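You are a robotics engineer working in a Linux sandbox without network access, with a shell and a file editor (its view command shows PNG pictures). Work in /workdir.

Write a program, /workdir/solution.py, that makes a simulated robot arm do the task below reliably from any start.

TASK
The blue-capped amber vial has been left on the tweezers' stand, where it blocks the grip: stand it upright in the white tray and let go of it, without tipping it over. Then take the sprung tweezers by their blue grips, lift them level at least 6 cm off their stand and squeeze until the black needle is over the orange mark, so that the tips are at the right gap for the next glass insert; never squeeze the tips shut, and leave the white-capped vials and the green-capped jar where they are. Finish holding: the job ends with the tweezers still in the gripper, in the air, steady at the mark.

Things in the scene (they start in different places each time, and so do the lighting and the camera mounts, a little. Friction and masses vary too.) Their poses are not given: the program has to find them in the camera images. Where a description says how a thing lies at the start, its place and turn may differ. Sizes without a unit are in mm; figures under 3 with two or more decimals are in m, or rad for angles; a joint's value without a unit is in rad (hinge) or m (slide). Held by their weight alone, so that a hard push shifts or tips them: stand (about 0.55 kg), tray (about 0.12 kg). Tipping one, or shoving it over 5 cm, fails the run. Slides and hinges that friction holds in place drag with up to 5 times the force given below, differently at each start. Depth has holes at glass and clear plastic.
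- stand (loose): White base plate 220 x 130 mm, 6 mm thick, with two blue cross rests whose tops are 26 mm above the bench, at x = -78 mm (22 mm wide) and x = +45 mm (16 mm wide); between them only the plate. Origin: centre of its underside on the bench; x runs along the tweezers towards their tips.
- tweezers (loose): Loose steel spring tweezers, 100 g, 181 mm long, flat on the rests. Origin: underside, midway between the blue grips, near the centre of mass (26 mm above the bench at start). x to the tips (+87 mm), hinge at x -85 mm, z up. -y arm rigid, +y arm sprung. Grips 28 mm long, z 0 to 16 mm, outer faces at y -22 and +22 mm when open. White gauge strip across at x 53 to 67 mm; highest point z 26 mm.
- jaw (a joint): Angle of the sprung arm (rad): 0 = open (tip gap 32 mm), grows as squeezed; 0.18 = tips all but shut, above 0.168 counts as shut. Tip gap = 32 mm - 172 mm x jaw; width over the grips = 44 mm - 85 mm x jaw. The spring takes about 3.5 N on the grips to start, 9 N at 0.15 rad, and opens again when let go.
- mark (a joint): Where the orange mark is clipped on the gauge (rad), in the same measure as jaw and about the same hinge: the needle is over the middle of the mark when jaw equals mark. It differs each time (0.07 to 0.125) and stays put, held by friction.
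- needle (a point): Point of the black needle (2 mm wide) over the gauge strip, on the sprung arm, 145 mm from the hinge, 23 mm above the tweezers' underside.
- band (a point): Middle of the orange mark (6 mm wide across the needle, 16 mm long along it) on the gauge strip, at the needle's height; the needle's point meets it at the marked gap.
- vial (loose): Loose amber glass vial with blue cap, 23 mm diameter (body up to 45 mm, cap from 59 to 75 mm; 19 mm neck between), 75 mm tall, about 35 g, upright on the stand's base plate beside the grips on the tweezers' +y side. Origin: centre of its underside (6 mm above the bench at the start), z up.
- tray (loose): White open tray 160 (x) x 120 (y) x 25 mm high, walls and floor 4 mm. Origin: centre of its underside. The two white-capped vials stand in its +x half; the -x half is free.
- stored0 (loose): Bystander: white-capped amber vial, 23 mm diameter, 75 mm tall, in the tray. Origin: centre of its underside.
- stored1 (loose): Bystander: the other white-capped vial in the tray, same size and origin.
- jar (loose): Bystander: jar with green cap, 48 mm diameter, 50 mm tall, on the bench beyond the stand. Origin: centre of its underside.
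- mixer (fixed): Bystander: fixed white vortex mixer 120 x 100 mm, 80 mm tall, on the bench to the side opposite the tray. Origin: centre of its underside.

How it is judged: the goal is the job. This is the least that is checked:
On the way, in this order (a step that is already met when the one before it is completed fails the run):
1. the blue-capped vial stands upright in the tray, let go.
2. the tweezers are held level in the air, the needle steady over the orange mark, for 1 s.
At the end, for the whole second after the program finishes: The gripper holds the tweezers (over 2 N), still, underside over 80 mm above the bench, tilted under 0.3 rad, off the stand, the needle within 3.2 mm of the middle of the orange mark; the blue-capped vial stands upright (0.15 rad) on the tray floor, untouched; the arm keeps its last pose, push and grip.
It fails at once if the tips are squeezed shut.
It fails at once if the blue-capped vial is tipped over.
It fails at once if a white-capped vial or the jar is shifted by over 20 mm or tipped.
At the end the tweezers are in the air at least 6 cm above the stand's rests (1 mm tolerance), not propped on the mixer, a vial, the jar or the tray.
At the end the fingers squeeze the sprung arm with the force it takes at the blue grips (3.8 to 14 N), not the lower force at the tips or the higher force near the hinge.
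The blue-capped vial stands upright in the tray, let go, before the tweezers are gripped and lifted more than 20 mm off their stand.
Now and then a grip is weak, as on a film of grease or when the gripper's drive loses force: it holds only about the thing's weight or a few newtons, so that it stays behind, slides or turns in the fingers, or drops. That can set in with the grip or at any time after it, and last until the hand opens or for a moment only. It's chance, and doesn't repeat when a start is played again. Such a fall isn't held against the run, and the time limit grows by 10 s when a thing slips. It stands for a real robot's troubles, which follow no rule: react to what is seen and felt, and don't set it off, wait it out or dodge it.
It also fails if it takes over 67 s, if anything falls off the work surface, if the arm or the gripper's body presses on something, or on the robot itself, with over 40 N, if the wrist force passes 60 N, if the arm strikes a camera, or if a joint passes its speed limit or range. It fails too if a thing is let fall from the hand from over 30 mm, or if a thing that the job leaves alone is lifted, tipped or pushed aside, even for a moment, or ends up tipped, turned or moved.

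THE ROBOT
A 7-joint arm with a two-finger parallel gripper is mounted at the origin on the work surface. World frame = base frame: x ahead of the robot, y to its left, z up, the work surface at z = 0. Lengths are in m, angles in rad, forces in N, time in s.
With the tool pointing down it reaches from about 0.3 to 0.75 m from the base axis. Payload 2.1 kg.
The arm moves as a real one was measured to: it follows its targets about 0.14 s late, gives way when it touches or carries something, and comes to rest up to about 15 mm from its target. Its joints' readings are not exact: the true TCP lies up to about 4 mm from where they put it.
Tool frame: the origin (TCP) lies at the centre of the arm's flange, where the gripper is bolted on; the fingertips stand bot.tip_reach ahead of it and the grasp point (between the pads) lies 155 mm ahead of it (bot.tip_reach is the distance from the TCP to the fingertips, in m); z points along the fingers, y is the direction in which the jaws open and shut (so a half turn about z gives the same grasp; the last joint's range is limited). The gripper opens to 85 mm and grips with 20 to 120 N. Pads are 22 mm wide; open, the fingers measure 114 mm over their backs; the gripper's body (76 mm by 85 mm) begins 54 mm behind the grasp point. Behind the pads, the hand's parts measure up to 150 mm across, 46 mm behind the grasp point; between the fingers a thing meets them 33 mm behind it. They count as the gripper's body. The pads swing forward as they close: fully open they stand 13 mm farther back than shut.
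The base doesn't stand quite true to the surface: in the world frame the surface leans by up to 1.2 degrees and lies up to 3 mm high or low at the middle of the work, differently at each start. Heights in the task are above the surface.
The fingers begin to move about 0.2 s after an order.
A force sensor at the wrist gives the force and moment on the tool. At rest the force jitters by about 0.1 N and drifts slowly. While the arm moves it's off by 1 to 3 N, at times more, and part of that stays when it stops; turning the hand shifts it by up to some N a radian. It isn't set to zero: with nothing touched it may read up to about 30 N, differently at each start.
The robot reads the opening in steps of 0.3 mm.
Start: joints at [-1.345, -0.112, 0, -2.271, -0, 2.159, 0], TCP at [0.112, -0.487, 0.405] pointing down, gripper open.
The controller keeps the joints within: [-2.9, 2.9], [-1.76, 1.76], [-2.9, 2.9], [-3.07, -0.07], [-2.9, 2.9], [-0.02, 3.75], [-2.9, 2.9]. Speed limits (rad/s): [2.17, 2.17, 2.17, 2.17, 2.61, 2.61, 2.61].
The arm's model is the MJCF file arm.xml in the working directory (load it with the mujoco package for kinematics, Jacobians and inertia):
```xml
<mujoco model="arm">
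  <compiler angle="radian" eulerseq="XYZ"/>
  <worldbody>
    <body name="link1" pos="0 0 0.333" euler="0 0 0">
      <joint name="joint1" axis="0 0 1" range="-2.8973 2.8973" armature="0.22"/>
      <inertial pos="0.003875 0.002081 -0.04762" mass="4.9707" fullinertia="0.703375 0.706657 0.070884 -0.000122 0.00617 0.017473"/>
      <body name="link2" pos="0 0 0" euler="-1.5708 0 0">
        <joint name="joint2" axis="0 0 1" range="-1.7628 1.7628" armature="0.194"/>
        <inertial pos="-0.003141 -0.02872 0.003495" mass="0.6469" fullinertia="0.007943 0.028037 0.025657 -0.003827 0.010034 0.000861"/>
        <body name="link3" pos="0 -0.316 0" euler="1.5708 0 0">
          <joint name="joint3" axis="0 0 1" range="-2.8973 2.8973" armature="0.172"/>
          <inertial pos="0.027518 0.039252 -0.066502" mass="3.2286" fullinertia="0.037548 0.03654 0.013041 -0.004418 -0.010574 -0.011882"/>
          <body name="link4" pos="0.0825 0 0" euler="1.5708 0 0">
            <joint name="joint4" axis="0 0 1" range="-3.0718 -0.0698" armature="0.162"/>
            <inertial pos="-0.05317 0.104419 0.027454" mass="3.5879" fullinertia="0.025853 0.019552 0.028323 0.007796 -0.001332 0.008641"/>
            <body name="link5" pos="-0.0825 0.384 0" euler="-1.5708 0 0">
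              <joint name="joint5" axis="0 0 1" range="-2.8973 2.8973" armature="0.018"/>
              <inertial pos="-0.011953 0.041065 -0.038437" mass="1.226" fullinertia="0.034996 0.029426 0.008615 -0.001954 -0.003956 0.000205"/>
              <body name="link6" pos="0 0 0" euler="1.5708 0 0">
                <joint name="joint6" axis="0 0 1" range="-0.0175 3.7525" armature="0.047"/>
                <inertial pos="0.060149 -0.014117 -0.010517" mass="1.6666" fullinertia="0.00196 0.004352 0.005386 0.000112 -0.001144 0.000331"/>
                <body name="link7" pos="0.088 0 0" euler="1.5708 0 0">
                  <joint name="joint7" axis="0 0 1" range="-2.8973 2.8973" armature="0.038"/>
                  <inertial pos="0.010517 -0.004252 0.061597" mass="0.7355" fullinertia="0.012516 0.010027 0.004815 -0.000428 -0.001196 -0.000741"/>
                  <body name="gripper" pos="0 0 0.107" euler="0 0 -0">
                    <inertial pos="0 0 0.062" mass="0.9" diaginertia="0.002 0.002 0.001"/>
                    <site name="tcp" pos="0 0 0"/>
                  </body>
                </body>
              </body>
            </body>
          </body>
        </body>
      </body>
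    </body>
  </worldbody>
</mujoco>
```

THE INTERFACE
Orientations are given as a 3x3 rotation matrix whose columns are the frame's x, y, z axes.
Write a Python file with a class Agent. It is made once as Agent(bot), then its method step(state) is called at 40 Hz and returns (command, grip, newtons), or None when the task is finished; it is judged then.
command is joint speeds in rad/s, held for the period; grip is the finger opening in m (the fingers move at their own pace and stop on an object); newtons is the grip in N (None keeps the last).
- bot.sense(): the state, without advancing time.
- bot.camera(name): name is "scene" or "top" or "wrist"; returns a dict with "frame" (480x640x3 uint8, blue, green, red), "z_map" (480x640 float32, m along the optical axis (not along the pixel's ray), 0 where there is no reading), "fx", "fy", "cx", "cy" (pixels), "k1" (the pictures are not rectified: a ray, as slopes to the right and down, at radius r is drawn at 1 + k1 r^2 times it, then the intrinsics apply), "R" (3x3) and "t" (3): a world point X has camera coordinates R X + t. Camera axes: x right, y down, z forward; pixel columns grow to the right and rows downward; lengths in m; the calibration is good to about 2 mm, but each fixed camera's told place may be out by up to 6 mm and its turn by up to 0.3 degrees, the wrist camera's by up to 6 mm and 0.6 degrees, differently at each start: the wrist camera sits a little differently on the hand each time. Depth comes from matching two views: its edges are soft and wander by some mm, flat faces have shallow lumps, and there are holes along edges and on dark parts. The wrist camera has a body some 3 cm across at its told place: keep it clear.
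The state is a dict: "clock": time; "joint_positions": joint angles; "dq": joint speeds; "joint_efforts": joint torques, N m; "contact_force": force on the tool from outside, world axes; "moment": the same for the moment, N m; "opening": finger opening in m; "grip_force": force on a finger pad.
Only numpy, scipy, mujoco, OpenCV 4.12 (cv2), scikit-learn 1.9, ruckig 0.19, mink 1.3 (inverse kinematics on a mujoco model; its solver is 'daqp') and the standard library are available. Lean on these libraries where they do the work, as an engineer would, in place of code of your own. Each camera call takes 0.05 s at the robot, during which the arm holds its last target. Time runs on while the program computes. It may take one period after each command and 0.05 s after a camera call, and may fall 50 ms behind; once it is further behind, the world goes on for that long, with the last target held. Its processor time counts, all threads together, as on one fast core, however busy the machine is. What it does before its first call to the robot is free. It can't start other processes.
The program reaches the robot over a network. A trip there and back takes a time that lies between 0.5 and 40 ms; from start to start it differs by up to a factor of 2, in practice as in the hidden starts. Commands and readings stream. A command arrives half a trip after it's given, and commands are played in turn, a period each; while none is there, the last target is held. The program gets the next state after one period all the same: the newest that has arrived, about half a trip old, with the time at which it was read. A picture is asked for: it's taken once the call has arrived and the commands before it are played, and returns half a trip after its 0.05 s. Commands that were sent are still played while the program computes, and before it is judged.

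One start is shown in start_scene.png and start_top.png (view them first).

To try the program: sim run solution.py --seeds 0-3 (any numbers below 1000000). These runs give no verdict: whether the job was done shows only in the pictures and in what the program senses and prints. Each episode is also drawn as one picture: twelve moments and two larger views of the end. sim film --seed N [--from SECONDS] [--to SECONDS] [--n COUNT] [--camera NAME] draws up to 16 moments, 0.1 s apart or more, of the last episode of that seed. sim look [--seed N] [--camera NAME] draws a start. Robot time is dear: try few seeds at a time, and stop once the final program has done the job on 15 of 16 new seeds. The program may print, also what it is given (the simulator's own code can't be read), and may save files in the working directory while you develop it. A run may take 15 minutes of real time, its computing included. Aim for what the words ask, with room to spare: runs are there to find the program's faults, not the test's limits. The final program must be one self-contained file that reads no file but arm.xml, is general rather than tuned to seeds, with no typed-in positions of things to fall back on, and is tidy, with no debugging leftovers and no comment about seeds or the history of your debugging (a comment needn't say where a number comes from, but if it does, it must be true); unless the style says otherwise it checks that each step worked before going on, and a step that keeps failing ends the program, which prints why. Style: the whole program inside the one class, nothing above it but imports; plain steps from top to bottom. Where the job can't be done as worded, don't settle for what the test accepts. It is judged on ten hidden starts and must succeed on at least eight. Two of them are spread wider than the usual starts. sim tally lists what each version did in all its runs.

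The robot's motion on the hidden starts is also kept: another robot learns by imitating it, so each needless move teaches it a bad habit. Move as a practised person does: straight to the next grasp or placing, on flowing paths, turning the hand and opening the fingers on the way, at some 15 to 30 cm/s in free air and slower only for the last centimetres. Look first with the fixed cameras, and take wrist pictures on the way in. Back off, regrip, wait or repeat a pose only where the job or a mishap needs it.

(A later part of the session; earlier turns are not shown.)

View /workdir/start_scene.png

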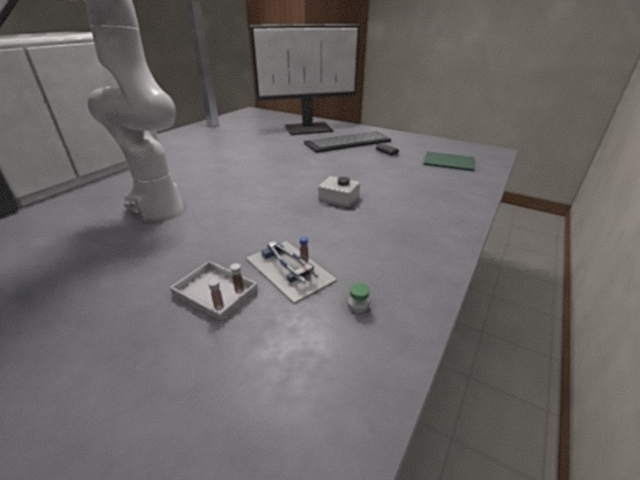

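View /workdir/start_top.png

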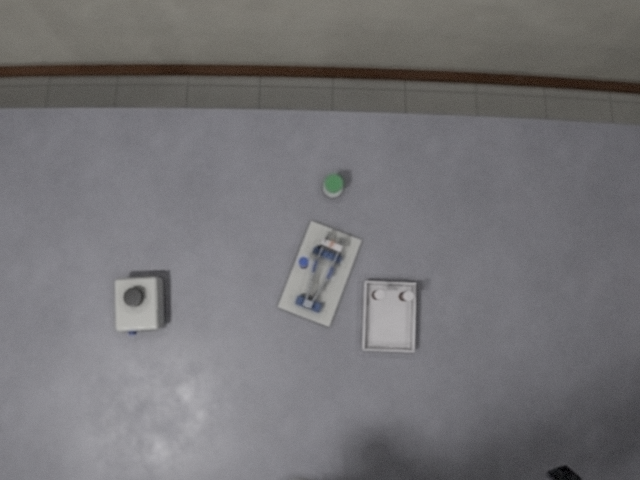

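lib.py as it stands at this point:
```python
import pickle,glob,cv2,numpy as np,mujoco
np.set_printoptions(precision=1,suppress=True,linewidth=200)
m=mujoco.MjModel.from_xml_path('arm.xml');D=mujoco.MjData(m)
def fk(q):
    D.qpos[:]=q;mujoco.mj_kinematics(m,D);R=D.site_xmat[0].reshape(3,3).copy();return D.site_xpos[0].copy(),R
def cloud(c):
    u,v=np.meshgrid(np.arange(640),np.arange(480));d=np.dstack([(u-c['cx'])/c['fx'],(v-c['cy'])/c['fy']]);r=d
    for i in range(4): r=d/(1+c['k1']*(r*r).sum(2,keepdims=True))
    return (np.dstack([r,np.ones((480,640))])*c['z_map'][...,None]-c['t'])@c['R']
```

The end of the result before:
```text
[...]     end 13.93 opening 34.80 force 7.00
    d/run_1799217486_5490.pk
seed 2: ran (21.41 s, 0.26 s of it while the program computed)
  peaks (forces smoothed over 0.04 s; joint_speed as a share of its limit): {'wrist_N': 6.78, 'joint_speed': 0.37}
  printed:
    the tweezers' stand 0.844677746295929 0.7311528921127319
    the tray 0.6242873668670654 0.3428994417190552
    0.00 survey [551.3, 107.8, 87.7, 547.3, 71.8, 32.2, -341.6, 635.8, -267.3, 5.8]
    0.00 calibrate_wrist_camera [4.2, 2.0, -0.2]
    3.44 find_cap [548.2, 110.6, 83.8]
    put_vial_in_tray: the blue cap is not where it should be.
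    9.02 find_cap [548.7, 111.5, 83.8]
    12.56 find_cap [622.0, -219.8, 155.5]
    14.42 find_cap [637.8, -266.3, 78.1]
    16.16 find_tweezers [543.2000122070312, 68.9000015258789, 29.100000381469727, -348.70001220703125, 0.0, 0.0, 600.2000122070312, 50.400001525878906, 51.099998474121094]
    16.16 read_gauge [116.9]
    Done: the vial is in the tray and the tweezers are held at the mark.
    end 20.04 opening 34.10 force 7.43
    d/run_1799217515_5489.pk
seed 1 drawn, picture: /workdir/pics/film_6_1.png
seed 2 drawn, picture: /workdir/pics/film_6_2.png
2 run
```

View /workdir/pics/film_6_2.png

```bash
cd /workdir; cat > show.py <<'E'
from lib import *
import sys
from scipy.spatial.transform import Rotation as Ro
log,p=pickle.load(open(sys.argv[1],'rb'))
ims=[]
for c in p[2:]:
    im=c['frame'].copy();cv2.putText(im,'%s %.2f'%(c['cam'],log[min(c['n'],len(log)-1)][0]['clock']),(10,30),0,1,(0,0,255),2);ims.append(im)
ims=ims[:12]
while len(ims)%3:ims.append(ims[0]*0)
cv2.imwrite('o.png',np.vstack([np.hstack(ims[i:i+3]) for i in range(0,len(ims),3)]))
if len(sys.argv)>2:
    a,b,k=map(float,sys.argv[2:5]);pp=None
    for st,ref,trim,g in log[::int(k)]:
        t,R=fk(st['joint_positions']);h=t+R[:,2]*.155;e=Ro.from_matrix(R@np.diag([1,-1,-1])).as_euler('ZYX')
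        v=0 if pp is None else np.linalg.norm(h-pp[0])/max(st['clock']-pp[1],1e-3);pp=h,st['clock']
        if a<=st['clock']<=b:print('%.2f'%st['clock'],h*1000,'v%3.0f'%(v*1000),(np.r_[h,e]-ref)*1000,'F',st['contact_force']-log[0][0]['contact_force'],'%.1f %.1f %.1f'%(g*1000,st['opening']*1000,st['grip_force']))
E
python show.py d/run_1799217515_5489.pk 0 30 5
```

View /workdir/o.png

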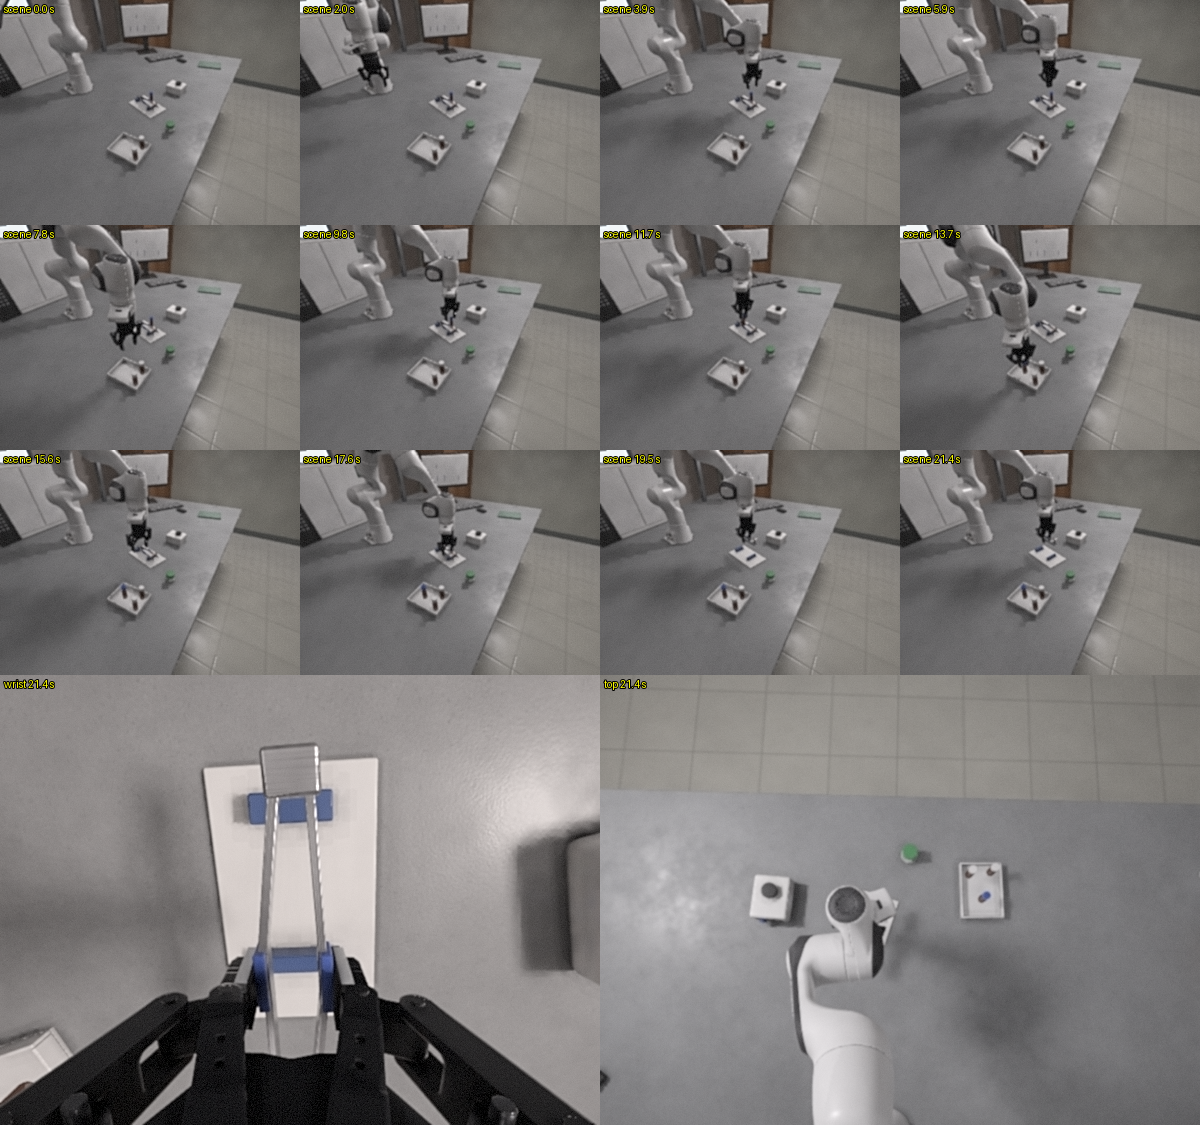

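```text
0.00 [ 111.9 -487.2  249.9] v  0 [-0. -0.  0. -0. -0.  0.] F [0. 0. 0.] 55.0 85.3 0.0
0.49 [ 111.9 -487.2  249.9] v  0 [-1.9 -2.5  0.4 -4.2  0.   0. ] F [ 0.  -0.1  0. ] 55.0 85.3 0.0
0.62 [ 112.4 -486.8  249.5] v  6 [ -9.8 -13.3   1.6 -22.2   0.9  -0. ] F [-0.4 -0.1  0.2] 55.0 81.1 0.0
0.74 [ 117.4 -482.1  246.2] v 61 [-20.3 -29.9   1.2 -45.9   8.3  -0.1] F [-1.1 -1.4 -0.1] 55.0 64.0 0.0
0.87 [ 131.2 -468.4  240.7] v162 [-26.7 -43.5  -0.3 -57.7  18.9  -0.2] F [-0.2 -2.2 -0. ] 55.0 55.0 0.0
0.99 [ 153.2 -444.3  236.7] v262 [-25.4 -47.4  -0.4 -54.2  22.1  -0.9] F [-0.  -0.4  0.9] 55.0 55.0 0.0
1.12 [ 177.9 -412.6  235.4] v322 [-21.4 -43.7   2.3 -52.3  18.5  -2.5] F [ 0.9 -0.5  0.6] 55.0 55.0 0.0
1.24 [ 200.1 -378.3  235.2] v327 [-19.9 -37.3   6.  -52.7  10.4  -4.2] F [0.5 0.2 0.1] 55.0 55.0 0.0
1.37 [ 218.3 -345.9  233.7] v298 [-22.3 -32.9   8.4 -55.    1.2  -4.7] F [-0.2 -0.5 -1.7] 55.0 55.0 0.0
1.49 [ 234.8 -316.3  229.9] v272 [-26.5 -31.3   8.6 -58.3  -5.2  -4.4] F [ 1.1 -0.4 -0.8] 55.0 55.0 0.0
1.62 [ 252.4 -288.7  224.6] v266 [-29.5 -31.7   7.3 -60.9  -8.3  -4.1] F [ 0.5  0.2 -1. ] 55.0 55.0 0.0
1.74 [ 272.2 -261.9  219.1] v270 [-30.4 -32.8   5.7 -62.   -8.9  -3.8] F [-0.6 -1.  -0.4] 55.0 55.0 0.0
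1.87 [ 293.3 -234.8  214.8] v277 [-30.  -33.7   5.4 -61.8  -9.7  -3.2] F [ 0.4 -0.9 -0.4] 55.0 55.0 0.0
1.99 [ 313.8 -206.8  213.1] v278 [-30.1 -33.6   7.7 -60.9 -14.   -1.5] F [-1.5  0.8 -1. ] 55.0 55.0 0.0
2.12 [ 333.5 -178.4  211.7] v276 [-31.  -33.3  10.2 -59.6 -19.8   1.2] F [ 0.2  0.7 -0.4] 55.0 55.0 0.0
2.24 [ 351.6 -150.   206.6] v273 [-33.6 -32.8   9.1 -58.6 -22.1   3.2] F [-1.   0.5  0.4] 55.0 55.0 0.0
2.37 [ 370.6 -122.8  200.9] v270 [-35.2 -33.6   7.3 -57.9 -19.    3.2] F [-1.1  0.9  0.1] 55.0 55.0 0.0
2.49 [392.5 -96.6 196.3] v275 [-34.  -35.4   6.6 -58.1 -13.1   2.8] F [-0.9 -0.2 -0.1] 55.0 55.0 0.0
2.62 [416.1 -70.3 192.1] v285 [-31.  -37.1   6.4 -58.8  -6.3   2.5] F [-0.2  0.4  0.4] 55.0 55.0 0.0
2.74 [439.8 -43.3 187.4] v290 [-28.  -38.    5.7 -59.3  -0.2   1.7] F [ 0.8  0.9 -1.2] 55.0 55.0 0.0
2.87 [462.  -15.3 182.4] v288 [-26.5 -38.    4.6 -59.6   4.3   0.4] F [-0.5  0.5  0.1] 55.0 55.0 0.0
2.99 [482.9  13.3 177.7] v286 [-26.3 -37.4   3.8 -59.9   6.3   0.1] F [ 0.6 -0.8  0.3] 55.0 55.0 0.0
3.12 [503.8  42.1 173.7] v286 [-25.2 -35.4   3.7 -58.2   4.3   2.2] F [ 0.4  0.6 -0.2] 55.0 55.0 0.0
3.24 [524.6  70.1 170. ] v281 [-18.6 -26.8   2.9 -45.9  -0.9   6.3] F [ 0.7 -0.9 -0.5] 55.0 55.0 0.0
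3.37 [541.7  93.8 165.7] v236 [ -8.5 -12.5   3.  -25.2  -1.3   7.5] F [0.2 0.1 0.5] 55.0 55.0 0.0
3.56 [556.1 111.9 157.3] v129 [ 4.9  4.   3.2 -0.8  3.8  5.3] F [ 1.2  1.6 -0.1] 55.0 55.0 0.0
3.68 [557.4 112.3 151.5] v 47 [ 7.5  3.2 12.9 -0.7 10.4  1.4] F [-0.1 -0.8  0.5] 55.0 55.0 0.0
3.81 [557.2 110.8 144. ] v 61 [ 8.8  0.4 25.3 -3.1 13.8 -1.2] F [-0.2  0.8  1.5] 55.0 55.0 0.0
3.93 [556.5 110.6 129.9] v113 [ 8.3 -0.  29.2 -3.4  9.7  1.3] F [1.  0.6 1.3] 55.0 55.0 0.0
4.06 [553.2 110.3 109.7] v164 [ 5.  -0.3 22.3 -3.   7.6  2.5] F [ 1.4  0.  -1.5] 55.0 55.0 0.0
4.18 [549.5 110.4  90.1] v160 [ 1.3 -0.3 10.5 -1.9  8.3  2.2] F [-2.1  0.5 -0.1] 55.0 55.0 0.0
4.31 [547.4 110.8  76.7] v108 [-0.8  0.2 -0.2 -0.6  9.1  1.8] F [ 0.2  0.  -0.8] 55.0 55.0 0.0
4.43 [547.3 111.2  71.7] v 40 [-0.9  0.6 -5.1  0.7  8.3  1.8] F [ 0.2  0.3 -0.4] 12.0 55.0 0.0
4.56 [547.9 111.4  71.8] v  5 [-0.3  0.8 -5.   1.1  5.8  2.3] F [0.3 0.5 0.6] 12.0 55.0 0.0
4.68 [548.1 111.4  71.9] v  2 [-0.1  0.8 -4.9  1.2  5.1  2.6] F [0.2 0.2 0.4] 12.0 46.6 0.0
4.81 [548.1 111.4  71.9] v  0 [-0.1  0.8 -4.9  1.3  5.   2.7] F [0.3 0.4 0.2] 12.0 27.8 0.0
4.93 [548.3 111.5  71.9] v  1 [ 0.1  0.9 -4.9  1.3  4.4  2.9] F [0.3 0.2 1. ] 12.0 21.9 25.3
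5.06 [548.3 111.4  71.9] v  0 [ 0.1  0.8 -8.   1.3  4.2  2.7] F [0.1 0.2 0.6] 12.0 21.9 25.3
5.18 [548.5 111.3  72.3] v  4 [  0.3   0.7 -21.7   1.1   2.9   1.9] F [ 0.1 -0.1 -0.9] 12.0 22.6 1.9
5.31 [549.7 111.4  78.5] v 51 [  1.6   0.8 -37.4   1.1  -1.5   3.1] F [-0.2  0.5 -2.8] 12.0 22.6 1.5
5.43 [550.4 111.4  96.8] v146 [  2.1   1.1 -38.5   1.3  -0.5   1.7] F [-0.4  0.6 -1. ] 12.0 22.6 0.7
5.56 [551.3 111.4 124.1] v219 [  1.5   7.8 -19.6   1.2  -2.4   2.2] F [-1.3  1.5  0.9] 12.0 12.2 0.0
5.68 [551.3 108.8 146.6] v181 [-2.9 23.9  2.1 -2.5 -8.8  4.4] F [0.6 0.6 1. ] 12.0 11.8 0.0
5.81 [552.6  97.9 155.2] v112 [ -8.5  42.9  10.7 -13.  -13.1   2. ] F [-0.1  1.9  0.2] 12.0 11.8 0.0
5.93 [555.9  72.4 154.1] v206 [-13.1  51.4   9.6 -14.6 -11.6  -1.3] F [-0.8 -0.4 -1.1] 12.0 11.8 0.0
6.06 [559.3  33.6 150.7] v313 [-17.6  46.7   6.3 -12.7  -6.9  -5.1] F [-1.3  0.2  1.7] 12.0 11.8 0.0
6.18 [565.8  -7.8 147.7] v336 [-19.   39.4   3.3 -10.3  -6.2  -6.4] F [-0.6  0.9 -0. ] 12.0 11.8 0.0
6.31 [574.9 -44.7 145.8] v305 [-17.8  36.6   1.3  -6.6  -6.8  -7.1] F [-0.   0.5 -0.5] 12.0 11.8 0.0
6.43 [585.2 -76.7 144.8] v269 [-15.4  38.7   0.3  -2.2  -5.2  -8.4] F [ 0.5 -0.  -0.7] 12.0 11.8 0.0
6.56 [ 595.5 -106.9  144.4] v255 [-13.   42.6  -0.1   1.7  -3.1  -9.7] F [ 1.7 -0.3 -0.9] 12.0 11.8 0.0
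6.68 [ 605.1 -138.3  144.4] v263 [-11.3  45.3  -0.1   4.   -1.1 -10.8] F [-0.   0.7 -1.7] 12.0 11.8 0.0
6.81 [ 613.6 -171.9  144.6] v278 [-10.7  45.5   0.1   4.5   0.8 -11.7] F [2.5 1.4 1.5] 12.0 11.8 0.0
6.93 [ 621.  -206.9  144.8] v286 [ -9.9  38.7   0.4   3.7   2.4 -12.5] F [0.5 0.2 1.4] 12.0 11.8 0.0
7.12 [ 629.9 -250.4  143.7] v242 [ -4.3   9.8  -0.8  -0.5   3.3 -11.1] F [ 1.6 -0.8  0.6] 12.0 11.8 0.0
7.24 [ 634.5 -264.3  141.6] v118 [-0.1 -2.1 -2.9 -1.8  4.2 -8.2] F [ 0.2 -1.5  0.3] 55.0 11.8 0.0
7.37 [ 638.5 -267.3  140.4] v 41 [ 4.6 -8.2 -4.2 -1.2  3.5 -4.8] F [ 0.  -0.  -0.1] 55.0 11.8 0.0
7.49 [ 640.8 -263.6  140.3] v 35 [ 10.  -18.2  -4.9   2.1   2.8   0.4] F [ 0.1 -0.2 -0.2] 55.0 16.7 0.0
7.62 [ 643.1 -255.3  140.2] v 69 [ 18.3 -35.7  -6.2  10.6   3.7   7.6] F [ 0.7 -1.9  1. ] 55.0 35.1 0.0
7.74 [ 641.7 -236.5  140. ] v150 [ 24.6 -50.3  -8.   19.1   7.7  12.2] F [ 0.5 -2.  -0.8] 55.0 53.6 0.0
7.87 [ 636.6 -203.8  142. ] v266 [ 27.4 -51.6  -7.6  17.4   7.4  12.8] F [-1.3 -1.6 -0.2] 55.0 55.0 0.0
7.99 [ 626.8 -161.8  146.6] v347 [ 25.6 -43.6  -4.6  13.    6.8  12.4] F [-1.   1.4  0.7] 55.0 55.0 0.0
8.12 [ 613.3 -119.5  152.2] v358 [ 20.  -35.4  -0.6   8.    6.6  11.6] F [1.  0.8 2.1] 55.0 55.0 0.0
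8.24 [600.1 -82.6 156.5] v315 [ 14.6 -32.6   2.2   2.7   6.2  10.9] F [-0.1  1.2 -0.1] 55.0 55.0 0.0
8.37 [588.7 -51.  158.1] v269 [ 11.2 -35.1   2.2  -2.4   5.8  10.3] F [-0.5  0.   0.3] 55.0 55.0 0.0
8.49 [578.9 -21.6 157.5] v248 [  9.3 -39.7  -0.   -5.6   5.9   7.9] F [ 1.  -1.8 -0.6] 55.0 55.0 0.0
8.62 [570.1   9.  156.6] v254 [  8.4 -43.2  -2.5  -6.2   5.8   3.5] F [-0.5 -0.9 -1.9] 55.0 55.0 0.0
8.74 [561.9  42.  157. ] v273 [  7.3 -40.7  -3.5  -5.    5.   -0.3] F [ 1.7  0.  -1.3] 55.0 55.0 0.0
8.87 [554.2  75.2 158.8] v273 [  4.1 -27.2  -1.8  -2.    3.4  -2.5] F [-0.4  0.7  0.5] 55.0 55.0 0.0
8.99 [548.  101.  160.8] v213 [-0.3 -9.   4.9  1.6  0.8 -2.8] F [-1.6  1.2  1.1] 55.0 55.0 0.0
9.18 [544.  114.4 158.9] v 74 [-4.5  3.3 13.5  3.3 -2.3 -1.4] F [ 0.2  0.5 -0.2] 55.0 55.0 0.0
9.31 [543.1 111.9 154.8] v 39 [-5.6  0.4 25.2 -0.6 -6.2  0.3] F [ 0.2 -0.   0.8] 55.0 55.0 0.0
9.43 [542.5 109.5 144.4] v 85 [-6.2 -2.  33.3 -4.4 -9.9  1.8] F [1.1 0.6 1.8] 55.0 55.0 0.0
9.56 [542.9 108.9 125.9] v148 [-5.8 -2.5 31.1 -5.4 -9.5  1.4] F [ 0.8 -0.6  0.6] 55.0 55.0 0.0
9.68 [543.6 109.1 103.1] v183 [-5.1 -2.4 19.5 -5.2 -5.5 -1. ] F [ 1.2 -0.9 -0.7] 55.0 55.0 0.0
9.81 [543.  109.   82.4] v165 [-5.7 -2.5  4.5 -5.1 -0.1 -4.1] F [ 0.2 -0.7 -1.8] 55.0 55.0 0.0
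9.93 [543.2 109.1  70.6] v 95 [-5.5 -2.4 -6.3 -5.   3.8 -6.5] F [-0.4 -0.7 -1.4] 55.0 55.0 0.0
10.06 [546.1 109.7  69.1] v 26 [-2.6 -1.8 -7.8 -5.   2.4 -5.7] F [0.2 0.1 0.2] 12.0 55.0 0.0
10.18 [549.7 110.4  71.6] v 36 [ 1.  -1.1 -5.2 -5.  -3.5 -2.1] F [-0.2 -0.4 -0. ] 12.0 55.0 0.0
10.31 [551.2 110.7  72.7] v 14 [ 2.5 -0.8 -4.2 -5.  -5.9 -0.6] F [ 0.3 -0.1 -0.3] 12.0 39.3 0.0
10.43 [551.2 110.7  72.7] v  1 [ 2.5 -0.8 -4.1 -5.  -6.  -0.5] F [-0.2 -0.2  2.1] 12.0 21.9 25.2
10.56 [551.4 110.7  72.9] v  2 [ 2.7 -0.7 -4.4 -5.  -6.4 -0.3] F [ 0.1 -0.  -0.4] 12.0 21.9 25.1
10.68 [551.5 110.7  72.9] v  0 [  2.8  -0.7 -11.2  -5.   -6.4  -0.3] F [-0.   0.1 -0.7] 12.0 21.9 25.1
10.81 [551.9 110.8  74.1] v 10 [  3.2  -0.6 -28.3  -5.   -4.8  -1.3] F [-0.1 -0.1 -1.4] 12.0 21.9 25.1
10.93 [552.9 111.   83.3] v 74 [  4.2  -0.5 -41.3  -5.1   0.8  -4.8] F [-0.1 -0.2 -1.6] 12.0 21.9 25.1
11.06 [554.5 111.3 105.2] v176 [  5.4   1.6 -35.   -5.3   2.8  -6.2] F [-0.  -0.1 -0.4] 12.0 21.9 25.1
11.18 [554.9 111.2 132.3] v217 [  3.2  12.9 -12.1  -5.2  -1.7  -3.6] F [0.2 0.2 0.7] 12.0 21.9 25.1
11.31 [554.9 107.4 150.8] v152 [-2.2 32.5  6.4 -0.9 -8.3 -0.4] F [-1.   1.1  1.3] 12.0 21.9 25.1
11.43 [557.6  90.6 155.5] v142 [ -7.   48.3  11.    3.5 -10.1  -0.3] F [1.4 2.9 0.3] 12.0 21.9 25.1
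11.56 [560.4  57.  153.3] v270 [-12.   48.9   8.8   3.9  -6.3  -3.5] F [ 0.9  0.8 -0.1] 12.0 21.9 25.1
11.68 [562.2  15.3 149.3] v335 [-18.1  41.3   4.9   0.7  -0.   -7. ] F [-0.9 -0.2 -1.2] 12.0 21.9 25.1
11.81 [566.2 -23.9 146.1] v317 [-21.9  36.1   1.7  -1.9   1.8  -7.9] F [-0.2 -1.2  0.8] 12.0 21.9 25.1
11.93 [575.6 -57.4 144.9] v278 [-20.4  36.7   0.4  -1.8  -3.9  -6.7] F [ 0.3 -0.3  0.9] 12.0 21.9 25.1
12.06 [586.7 -87.3 144.6] v255 [-17.1  40.9   0.1   0.1  -5.4  -7.2] F [-0.1  0.6 -0.7] 12.0 21.9 25.1
12.18 [ 597.9 -117.3  144.7] v256 [-13.9  45.    0.2   1.8  -3.5  -7.9] F [ 1.6  0.7 -0.2] 12.0 21.9 25.1
12.31 [ 608.  -149.5  144.7] v270 [-11.5  47.    0.3   2.2  -0.6  -7.3] F [ 0.8  0.2 -0.1] 12.0 21.9 25.1
12.43 [ 616.8 -183.9  144.6] v284 [-10.4  45.4   0.2   1.4   2.1  -6.1] F [ 0.4  0.8 -0.3] 12.0 21.9 25.1
12.56 [ 624.3 -218.7  144.4] v285 [-8.4 34.7 -0.  -0.3  4.  -4.7] F [ 0.5 -1.  -0.3] 12.0 21.9 25.1
12.74 [ 632.6 -256.   142.3] v209 [-2.8  9.2 -0.2 -4.2  4.6 -2. ] F [ 0.6 -0.8  0.3] 12.0 21.9 25.1
12.87 [ 637.1 -267.3  140.1] v 99 [ 1.3 -0.1  6.4 -3.2  4.3 -1.3] F [0.  0.2 0.5] 12.0 21.9 25.1
12.99 [ 639.6 -269.7  135. ] v 49 [ 3.8 -2.4 17.4 -1.3  6.2 -0.2] F [ 0.5 -0.5  0.6] 12.0 21.9 25.1
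13.12 [ 640.2 -267.9  124.9] v 82 [ 4.3 -0.6 25.9  1.  10.7  1.6] F [0.2 0.3 0.5] 12.0 21.9 25.1
13.24 [ 642.1 -267.5  109.3] v126 [ 6.2 -0.2 26.2  2.3  7.5  2.3] F [ 0.9  0.5 -0. ] 12.0 21.9 25.1
13.37 [ 641.8 -267.5   89.5] v158 [ 5.9 -0.2 15.   2.5  5.   1.8] F [ 0.6  0.2 -1.1] 12.0 21.9 25.1
13.49 [ 640.  -266.9   72.8] v134 [4.2 0.4 2.2 2.4 5.8 1.4] F [-0.1  0.4 -1.5] 12.0 21.9 25.1
13.62 [ 640.3 -267.    66.9] v 48 [ 4.4  0.3 -1.8  2.4  3.2  1.2] F [ 0.9 -0.4  1.1] 70.0 21.9 25.1
13.74 [ 640.4 -267.1   66.9] v  2 [ 4.6  0.2 -1.9  2.3  2.4  1.1] F [0.5 0.2 0. ] 70.0 21.9 25.1
13.87 [ 640.4 -267.1   66.8] v  0 [ 4.6  0.2 -1.9  2.3  2.4  1.2] F [ 0.5  0.2 -0.3] 70.0 30.3 0.0
13.99 [ 640.4 -267.1   66.8] v  0 [ 4.6  0.2 -2.3  2.3  2.4  1.1] F [ 0.5  0.3 -0.3] 70.0 48.7 0.0
14.12 [ 640.4 -267.1   66.8] v  0 [ 4.6  0.2 -9.2  2.3  2.4  1.2] F [ 0.5  0.3 -0.4] 70.0 67.2 0.0
14.24 [ 640.7 -267.2   67.6] v  7 [  4.8   0.1 -26.8   2.3   1.3   1.1] F [-0.1  0.3 -1.3] 70.0 69.9 0.0
14.37 [ 642.3 -268.1   76.4] v 72 [  6.4  -0.9 -40.8   1.9  -5.8   0.9] F [ 1.1 -0.5 -1.7] 70.0 69.9 0.0
14.56 [ 641.5 -268.8  110.8] v180 [  5.9  -2.4 -22.9   0.4  -8.8   1.6] F [-0.5  1.  -0.1] 70.0 69.9 0.0
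14.68 [ 639.9 -268.2  132.1] v171 [  6.6 -10.7  -6.8   0.1  -9.    2.1] F [0.2 0.2 1.2] 70.0 69.9 0.0
14.81 [ 637.5 -265.   145.2] v109 [  9.7 -28.4   5.6   2.5  -9.5   4. ] F [ 0.1 -1.   1.4] 70.0 69.9 0.0
14.93 [ 631.7 -251.4  146.1] v119 [ 12.  -46.1   5.6  12.6   0.3   8.4] F [-1.2 -1.6  0.2] 70.0 69.9 0.0
15.06 [ 625.9 -223.3  141. ] v233 [ 15.1 -51.8  -0.4  14.7   8.5  10.6] F [-0.5 -2.3  0.6] 70.0 69.9 0.0
15.18 [ 620.  -183.5  136.8] v324 [ 18.  -45.8  -5.6  12.7  11.3  10.7] F [-0.3  1.8 -0.8] 70.0 69.9 0.0
15.31 [ 611.5 -140.8  136.9] v348 [ 18.3 -37.   -6.4   9.6  11.2   9.7] F [-0.8  0.4  1.1] 70.0 69.9 0.0
15.43 [ 601.  -102.5  140.8] v319 [ 16.6 -32.6  -3.5   5.3   9.4   8.9] F [-0.1  0.7  0.6] 70.0 69.9 0.0
15.56 [589.8 -70.1 145.3] v277 [ 14.3 -34.    0.1   0.4   6.8   8.6] F [-0.6  0.3  0.4] 70.0 69.9 0.0
15.68 [579.  -40.4 148. ] v253 [ 12.3 -38.2   1.9  -4.2   5.1   8.4] F [0.4 0.8 1.4] 70.0 69.9 0.0
15.81 [568.6 -10.3 148.4] v255 [ 10.6 -41.1   1.4  -6.4   4.5   6.4] F [-0.2  0.9  1.5] 70.0 69.9 0.0
15.93 [558.8  21.5 147.8] v266 [  7.3 -34.4   0.1  -5.6   4.    2.5] F [1.5 0.8 0.4] 70.0 69.9 0.0
16.06 [550.3  50.9 147.3] v245 [  2.2 -18.2   1.4  -2.2   3.1  -0.8] F [0.1 1.7 0. ] 70.0 69.9 0.0
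16.24 [543.4  74.6 145.7] v134 [-3.9  2.7  7.   2.3 -0.2 -1.6] F [0.2 1.  0.1] 70.0 69.9 0.0
16.37 [541.9  75.1 143.1] v 25 [-4.1  4.3 18.   3.4 -2.5 -0.8] F [0.3 0.3 0.6] 70.0 69.9 0.0
16.49 [540.5  71.7 137.1] v 57 [-3.3  2.4 31.2  1.7 -7.8  1. ] F [ 0.3 -1.1  0.9] 70.0 69.9 0.0
16.62 [538.7  68.7 122.6] v119 [ -4.5  -0.2  35.8  -2.  -10.8   1.6] F [-0.5  0.2  0.2] 70.0 69.9 0.0
16.74 [537.9  67.5 100.7] v176 [-5.3 -1.3 32.6 -3.5 -8.7 -0. ] F [-1.5 -0.7  1.1] 70.0 69.9 0.0
16.87 [537.6  67.4  75.8] v199 [-5.6 -1.4 23.7 -3.4 -4.8 -2.3] F [-0.2 -1.1  0.1] 70.0 69.9 0.0
16.99 [536.3  67.3  52.8] v184 [-6.9 -1.6 11.5 -3.2 -0.2 -4.9] F [ 0.5 -0.4 -1.8] 70.0 69.9 0.0
17.12 [537.   67.3  37.3] v124 [-6.2 -1.6  1.2 -3.   3.2 -6.8] F [-0.3  1.1 -1.2] 70.0 69.9 0.0
17.24 [540.1  67.7  30.6] v 58 [-3.1 -1.2 -4.5 -3.   3.4 -7. ] F [ 0.1  0.4 -0.6] 70.0 69.9 0.0
17.37 [544.   68.2  31. ] v 31 [ 0.8 -0.7 -4.1 -2.9 -0.6 -5. ] F [ 0.2  1.  -0.2] 39.3 69.9 0.0
17.49 [546.7  68.5  32.8] v 27 [ 3.5 -0.3 -2.3 -2.9 -5.1 -2.7] F [ 0.4 -0.3 -0.3] 39.3 69.9 0.0
17.62 [547.4  68.6  33.2] v  6 [ 4.2 -0.3 -1.9 -2.9 -6.1 -2.1] F [ 0.1 -0.  -0. ] 39.3 54.6 0.0
17.74 [548.8  68.8  34.3] v 14 [ 5.6 -0.1 -0.8 -3.  -8.6 -0.8] F [ 1. -0. -1.] 39.3 39.7 5.5
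17.87 [548.9  68.8  34.2] v  1 [ 5.7 -0.1 -1.3 -2.9 -8.6 -0.9] F [-0.   0.2 -0.8] 39.3 39.3 5.6
17.99 [548.8  68.8  34.1] v  1 [ 5.6 -0.1 -8.3 -2.9 -8.4 -0.9] F [-0.2  0.1 -0.2] 39.3 39.3 5.6
18.12 [548.5  68.7  34.3] v  3 [  5.3  -0.1 -24.8  -3.   -7.2  -1.6] F [ 0.3  0.5 -1.5] 39.3 39.3 5.6
18.24 [547.2  68.6  39.8] v 46 [  4.   -0.3 -38.   -3.   -0.3  -5.1] F [ 0.9  0.5 -2.2] 39.3 39.3 5.6
18.37 [547.3  68.6  57.1] v138 [  4.1  -0.3 -39.5  -3.2   3.4  -7. ] F [ 0.2 -0.5 -1.2] 39.3 39.3 5.6
18.49 [547.9  68.7  83. ] v208 [  4.7  -0.2 -30.1  -3.5   2.   -6.1] F [ 1.   1.  -2.1] 34.1 39.3 5.6
18.62 [548.   68.7 108.9] v207 [  4.8  -0.2 -10.9  -3.7  -2.9  -3.3] F [-0.6 -0.1  0. ] 34.1 39.3 5.6
18.74 [547.7  68.7 125.4] v132 [ 4.5 -0.2  5.3 -3.7 -7.5 -0.8] F [0.8 1.4 0.3] 34.1 35.1 7.1
18.87 [546.6  68.6 129.1] v 30 [ 3.4 -0.3  8.9 -2.9 -8.3 -0.3] F [ 0.4  0.1 -0.3] 34.1 34.1 7.4
18.99 [544.1  68.2 127. ] v 26 [ 0.9 -0.6  6.9 -2.7 -3.8 -2.6] F [ 0.3  0.6 -1.5] 34.1 34.1 7.4
19.12 [542.5  68.1 125.8] v 16 [-0.7 -0.8  5.7 -2.7 -1.1 -4. ] F [-0.2  0.  -1.1] 34.1 34.1 7.4
19.24 [542.4  68.  125.6] v  2 [-0.8 -0.8  5.5 -2.6 -0.7 -4.2] F [-0.1  0.2 -1. ] 34.1 34.1 7.4
19.37 [542.4  68.  125.6] v  0 [-0.8 -0.9  5.5 -2.6 -0.7 -4.2] F [-0.   0.2 -1.1] 34.1 34.1 7.4
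19.49 [542.4  68.  125.6] v  0 [-0.8 -0.9  5.5 -2.6 -0.7 -4.2] F [-0.1  0.3 -1.3] 34.1 34.1 7.4
19.62 [542.4  68.  125.6] v  0 [-0.8 -0.8  5.5 -2.6 -0.7 -4.2] F [-0.2  0.3 -1.2] 34.1 34.1 7.4
19.74 [542.4  68.  125.6] v  0 [-0.8 -0.8  5.5 -2.6 -0.7 -4.2] F [-0.2  0.3 -1.1] 34.1 34.1 7.4
19.87 [542.4  68.  125.6] v  0 [-0.8 -0.8  5.5 -2.6 -0.7 -4.2] F [-0.1  0.4 -1.2] 34.1 34.1 7.4
19.99 [542.4  68.  125.6] v  0 [-0.8 -0.8  5.5 -2.6 -0.7 -4.2] F [-0.1  0.3 -1.2] 34.1 34.1 7.4
```

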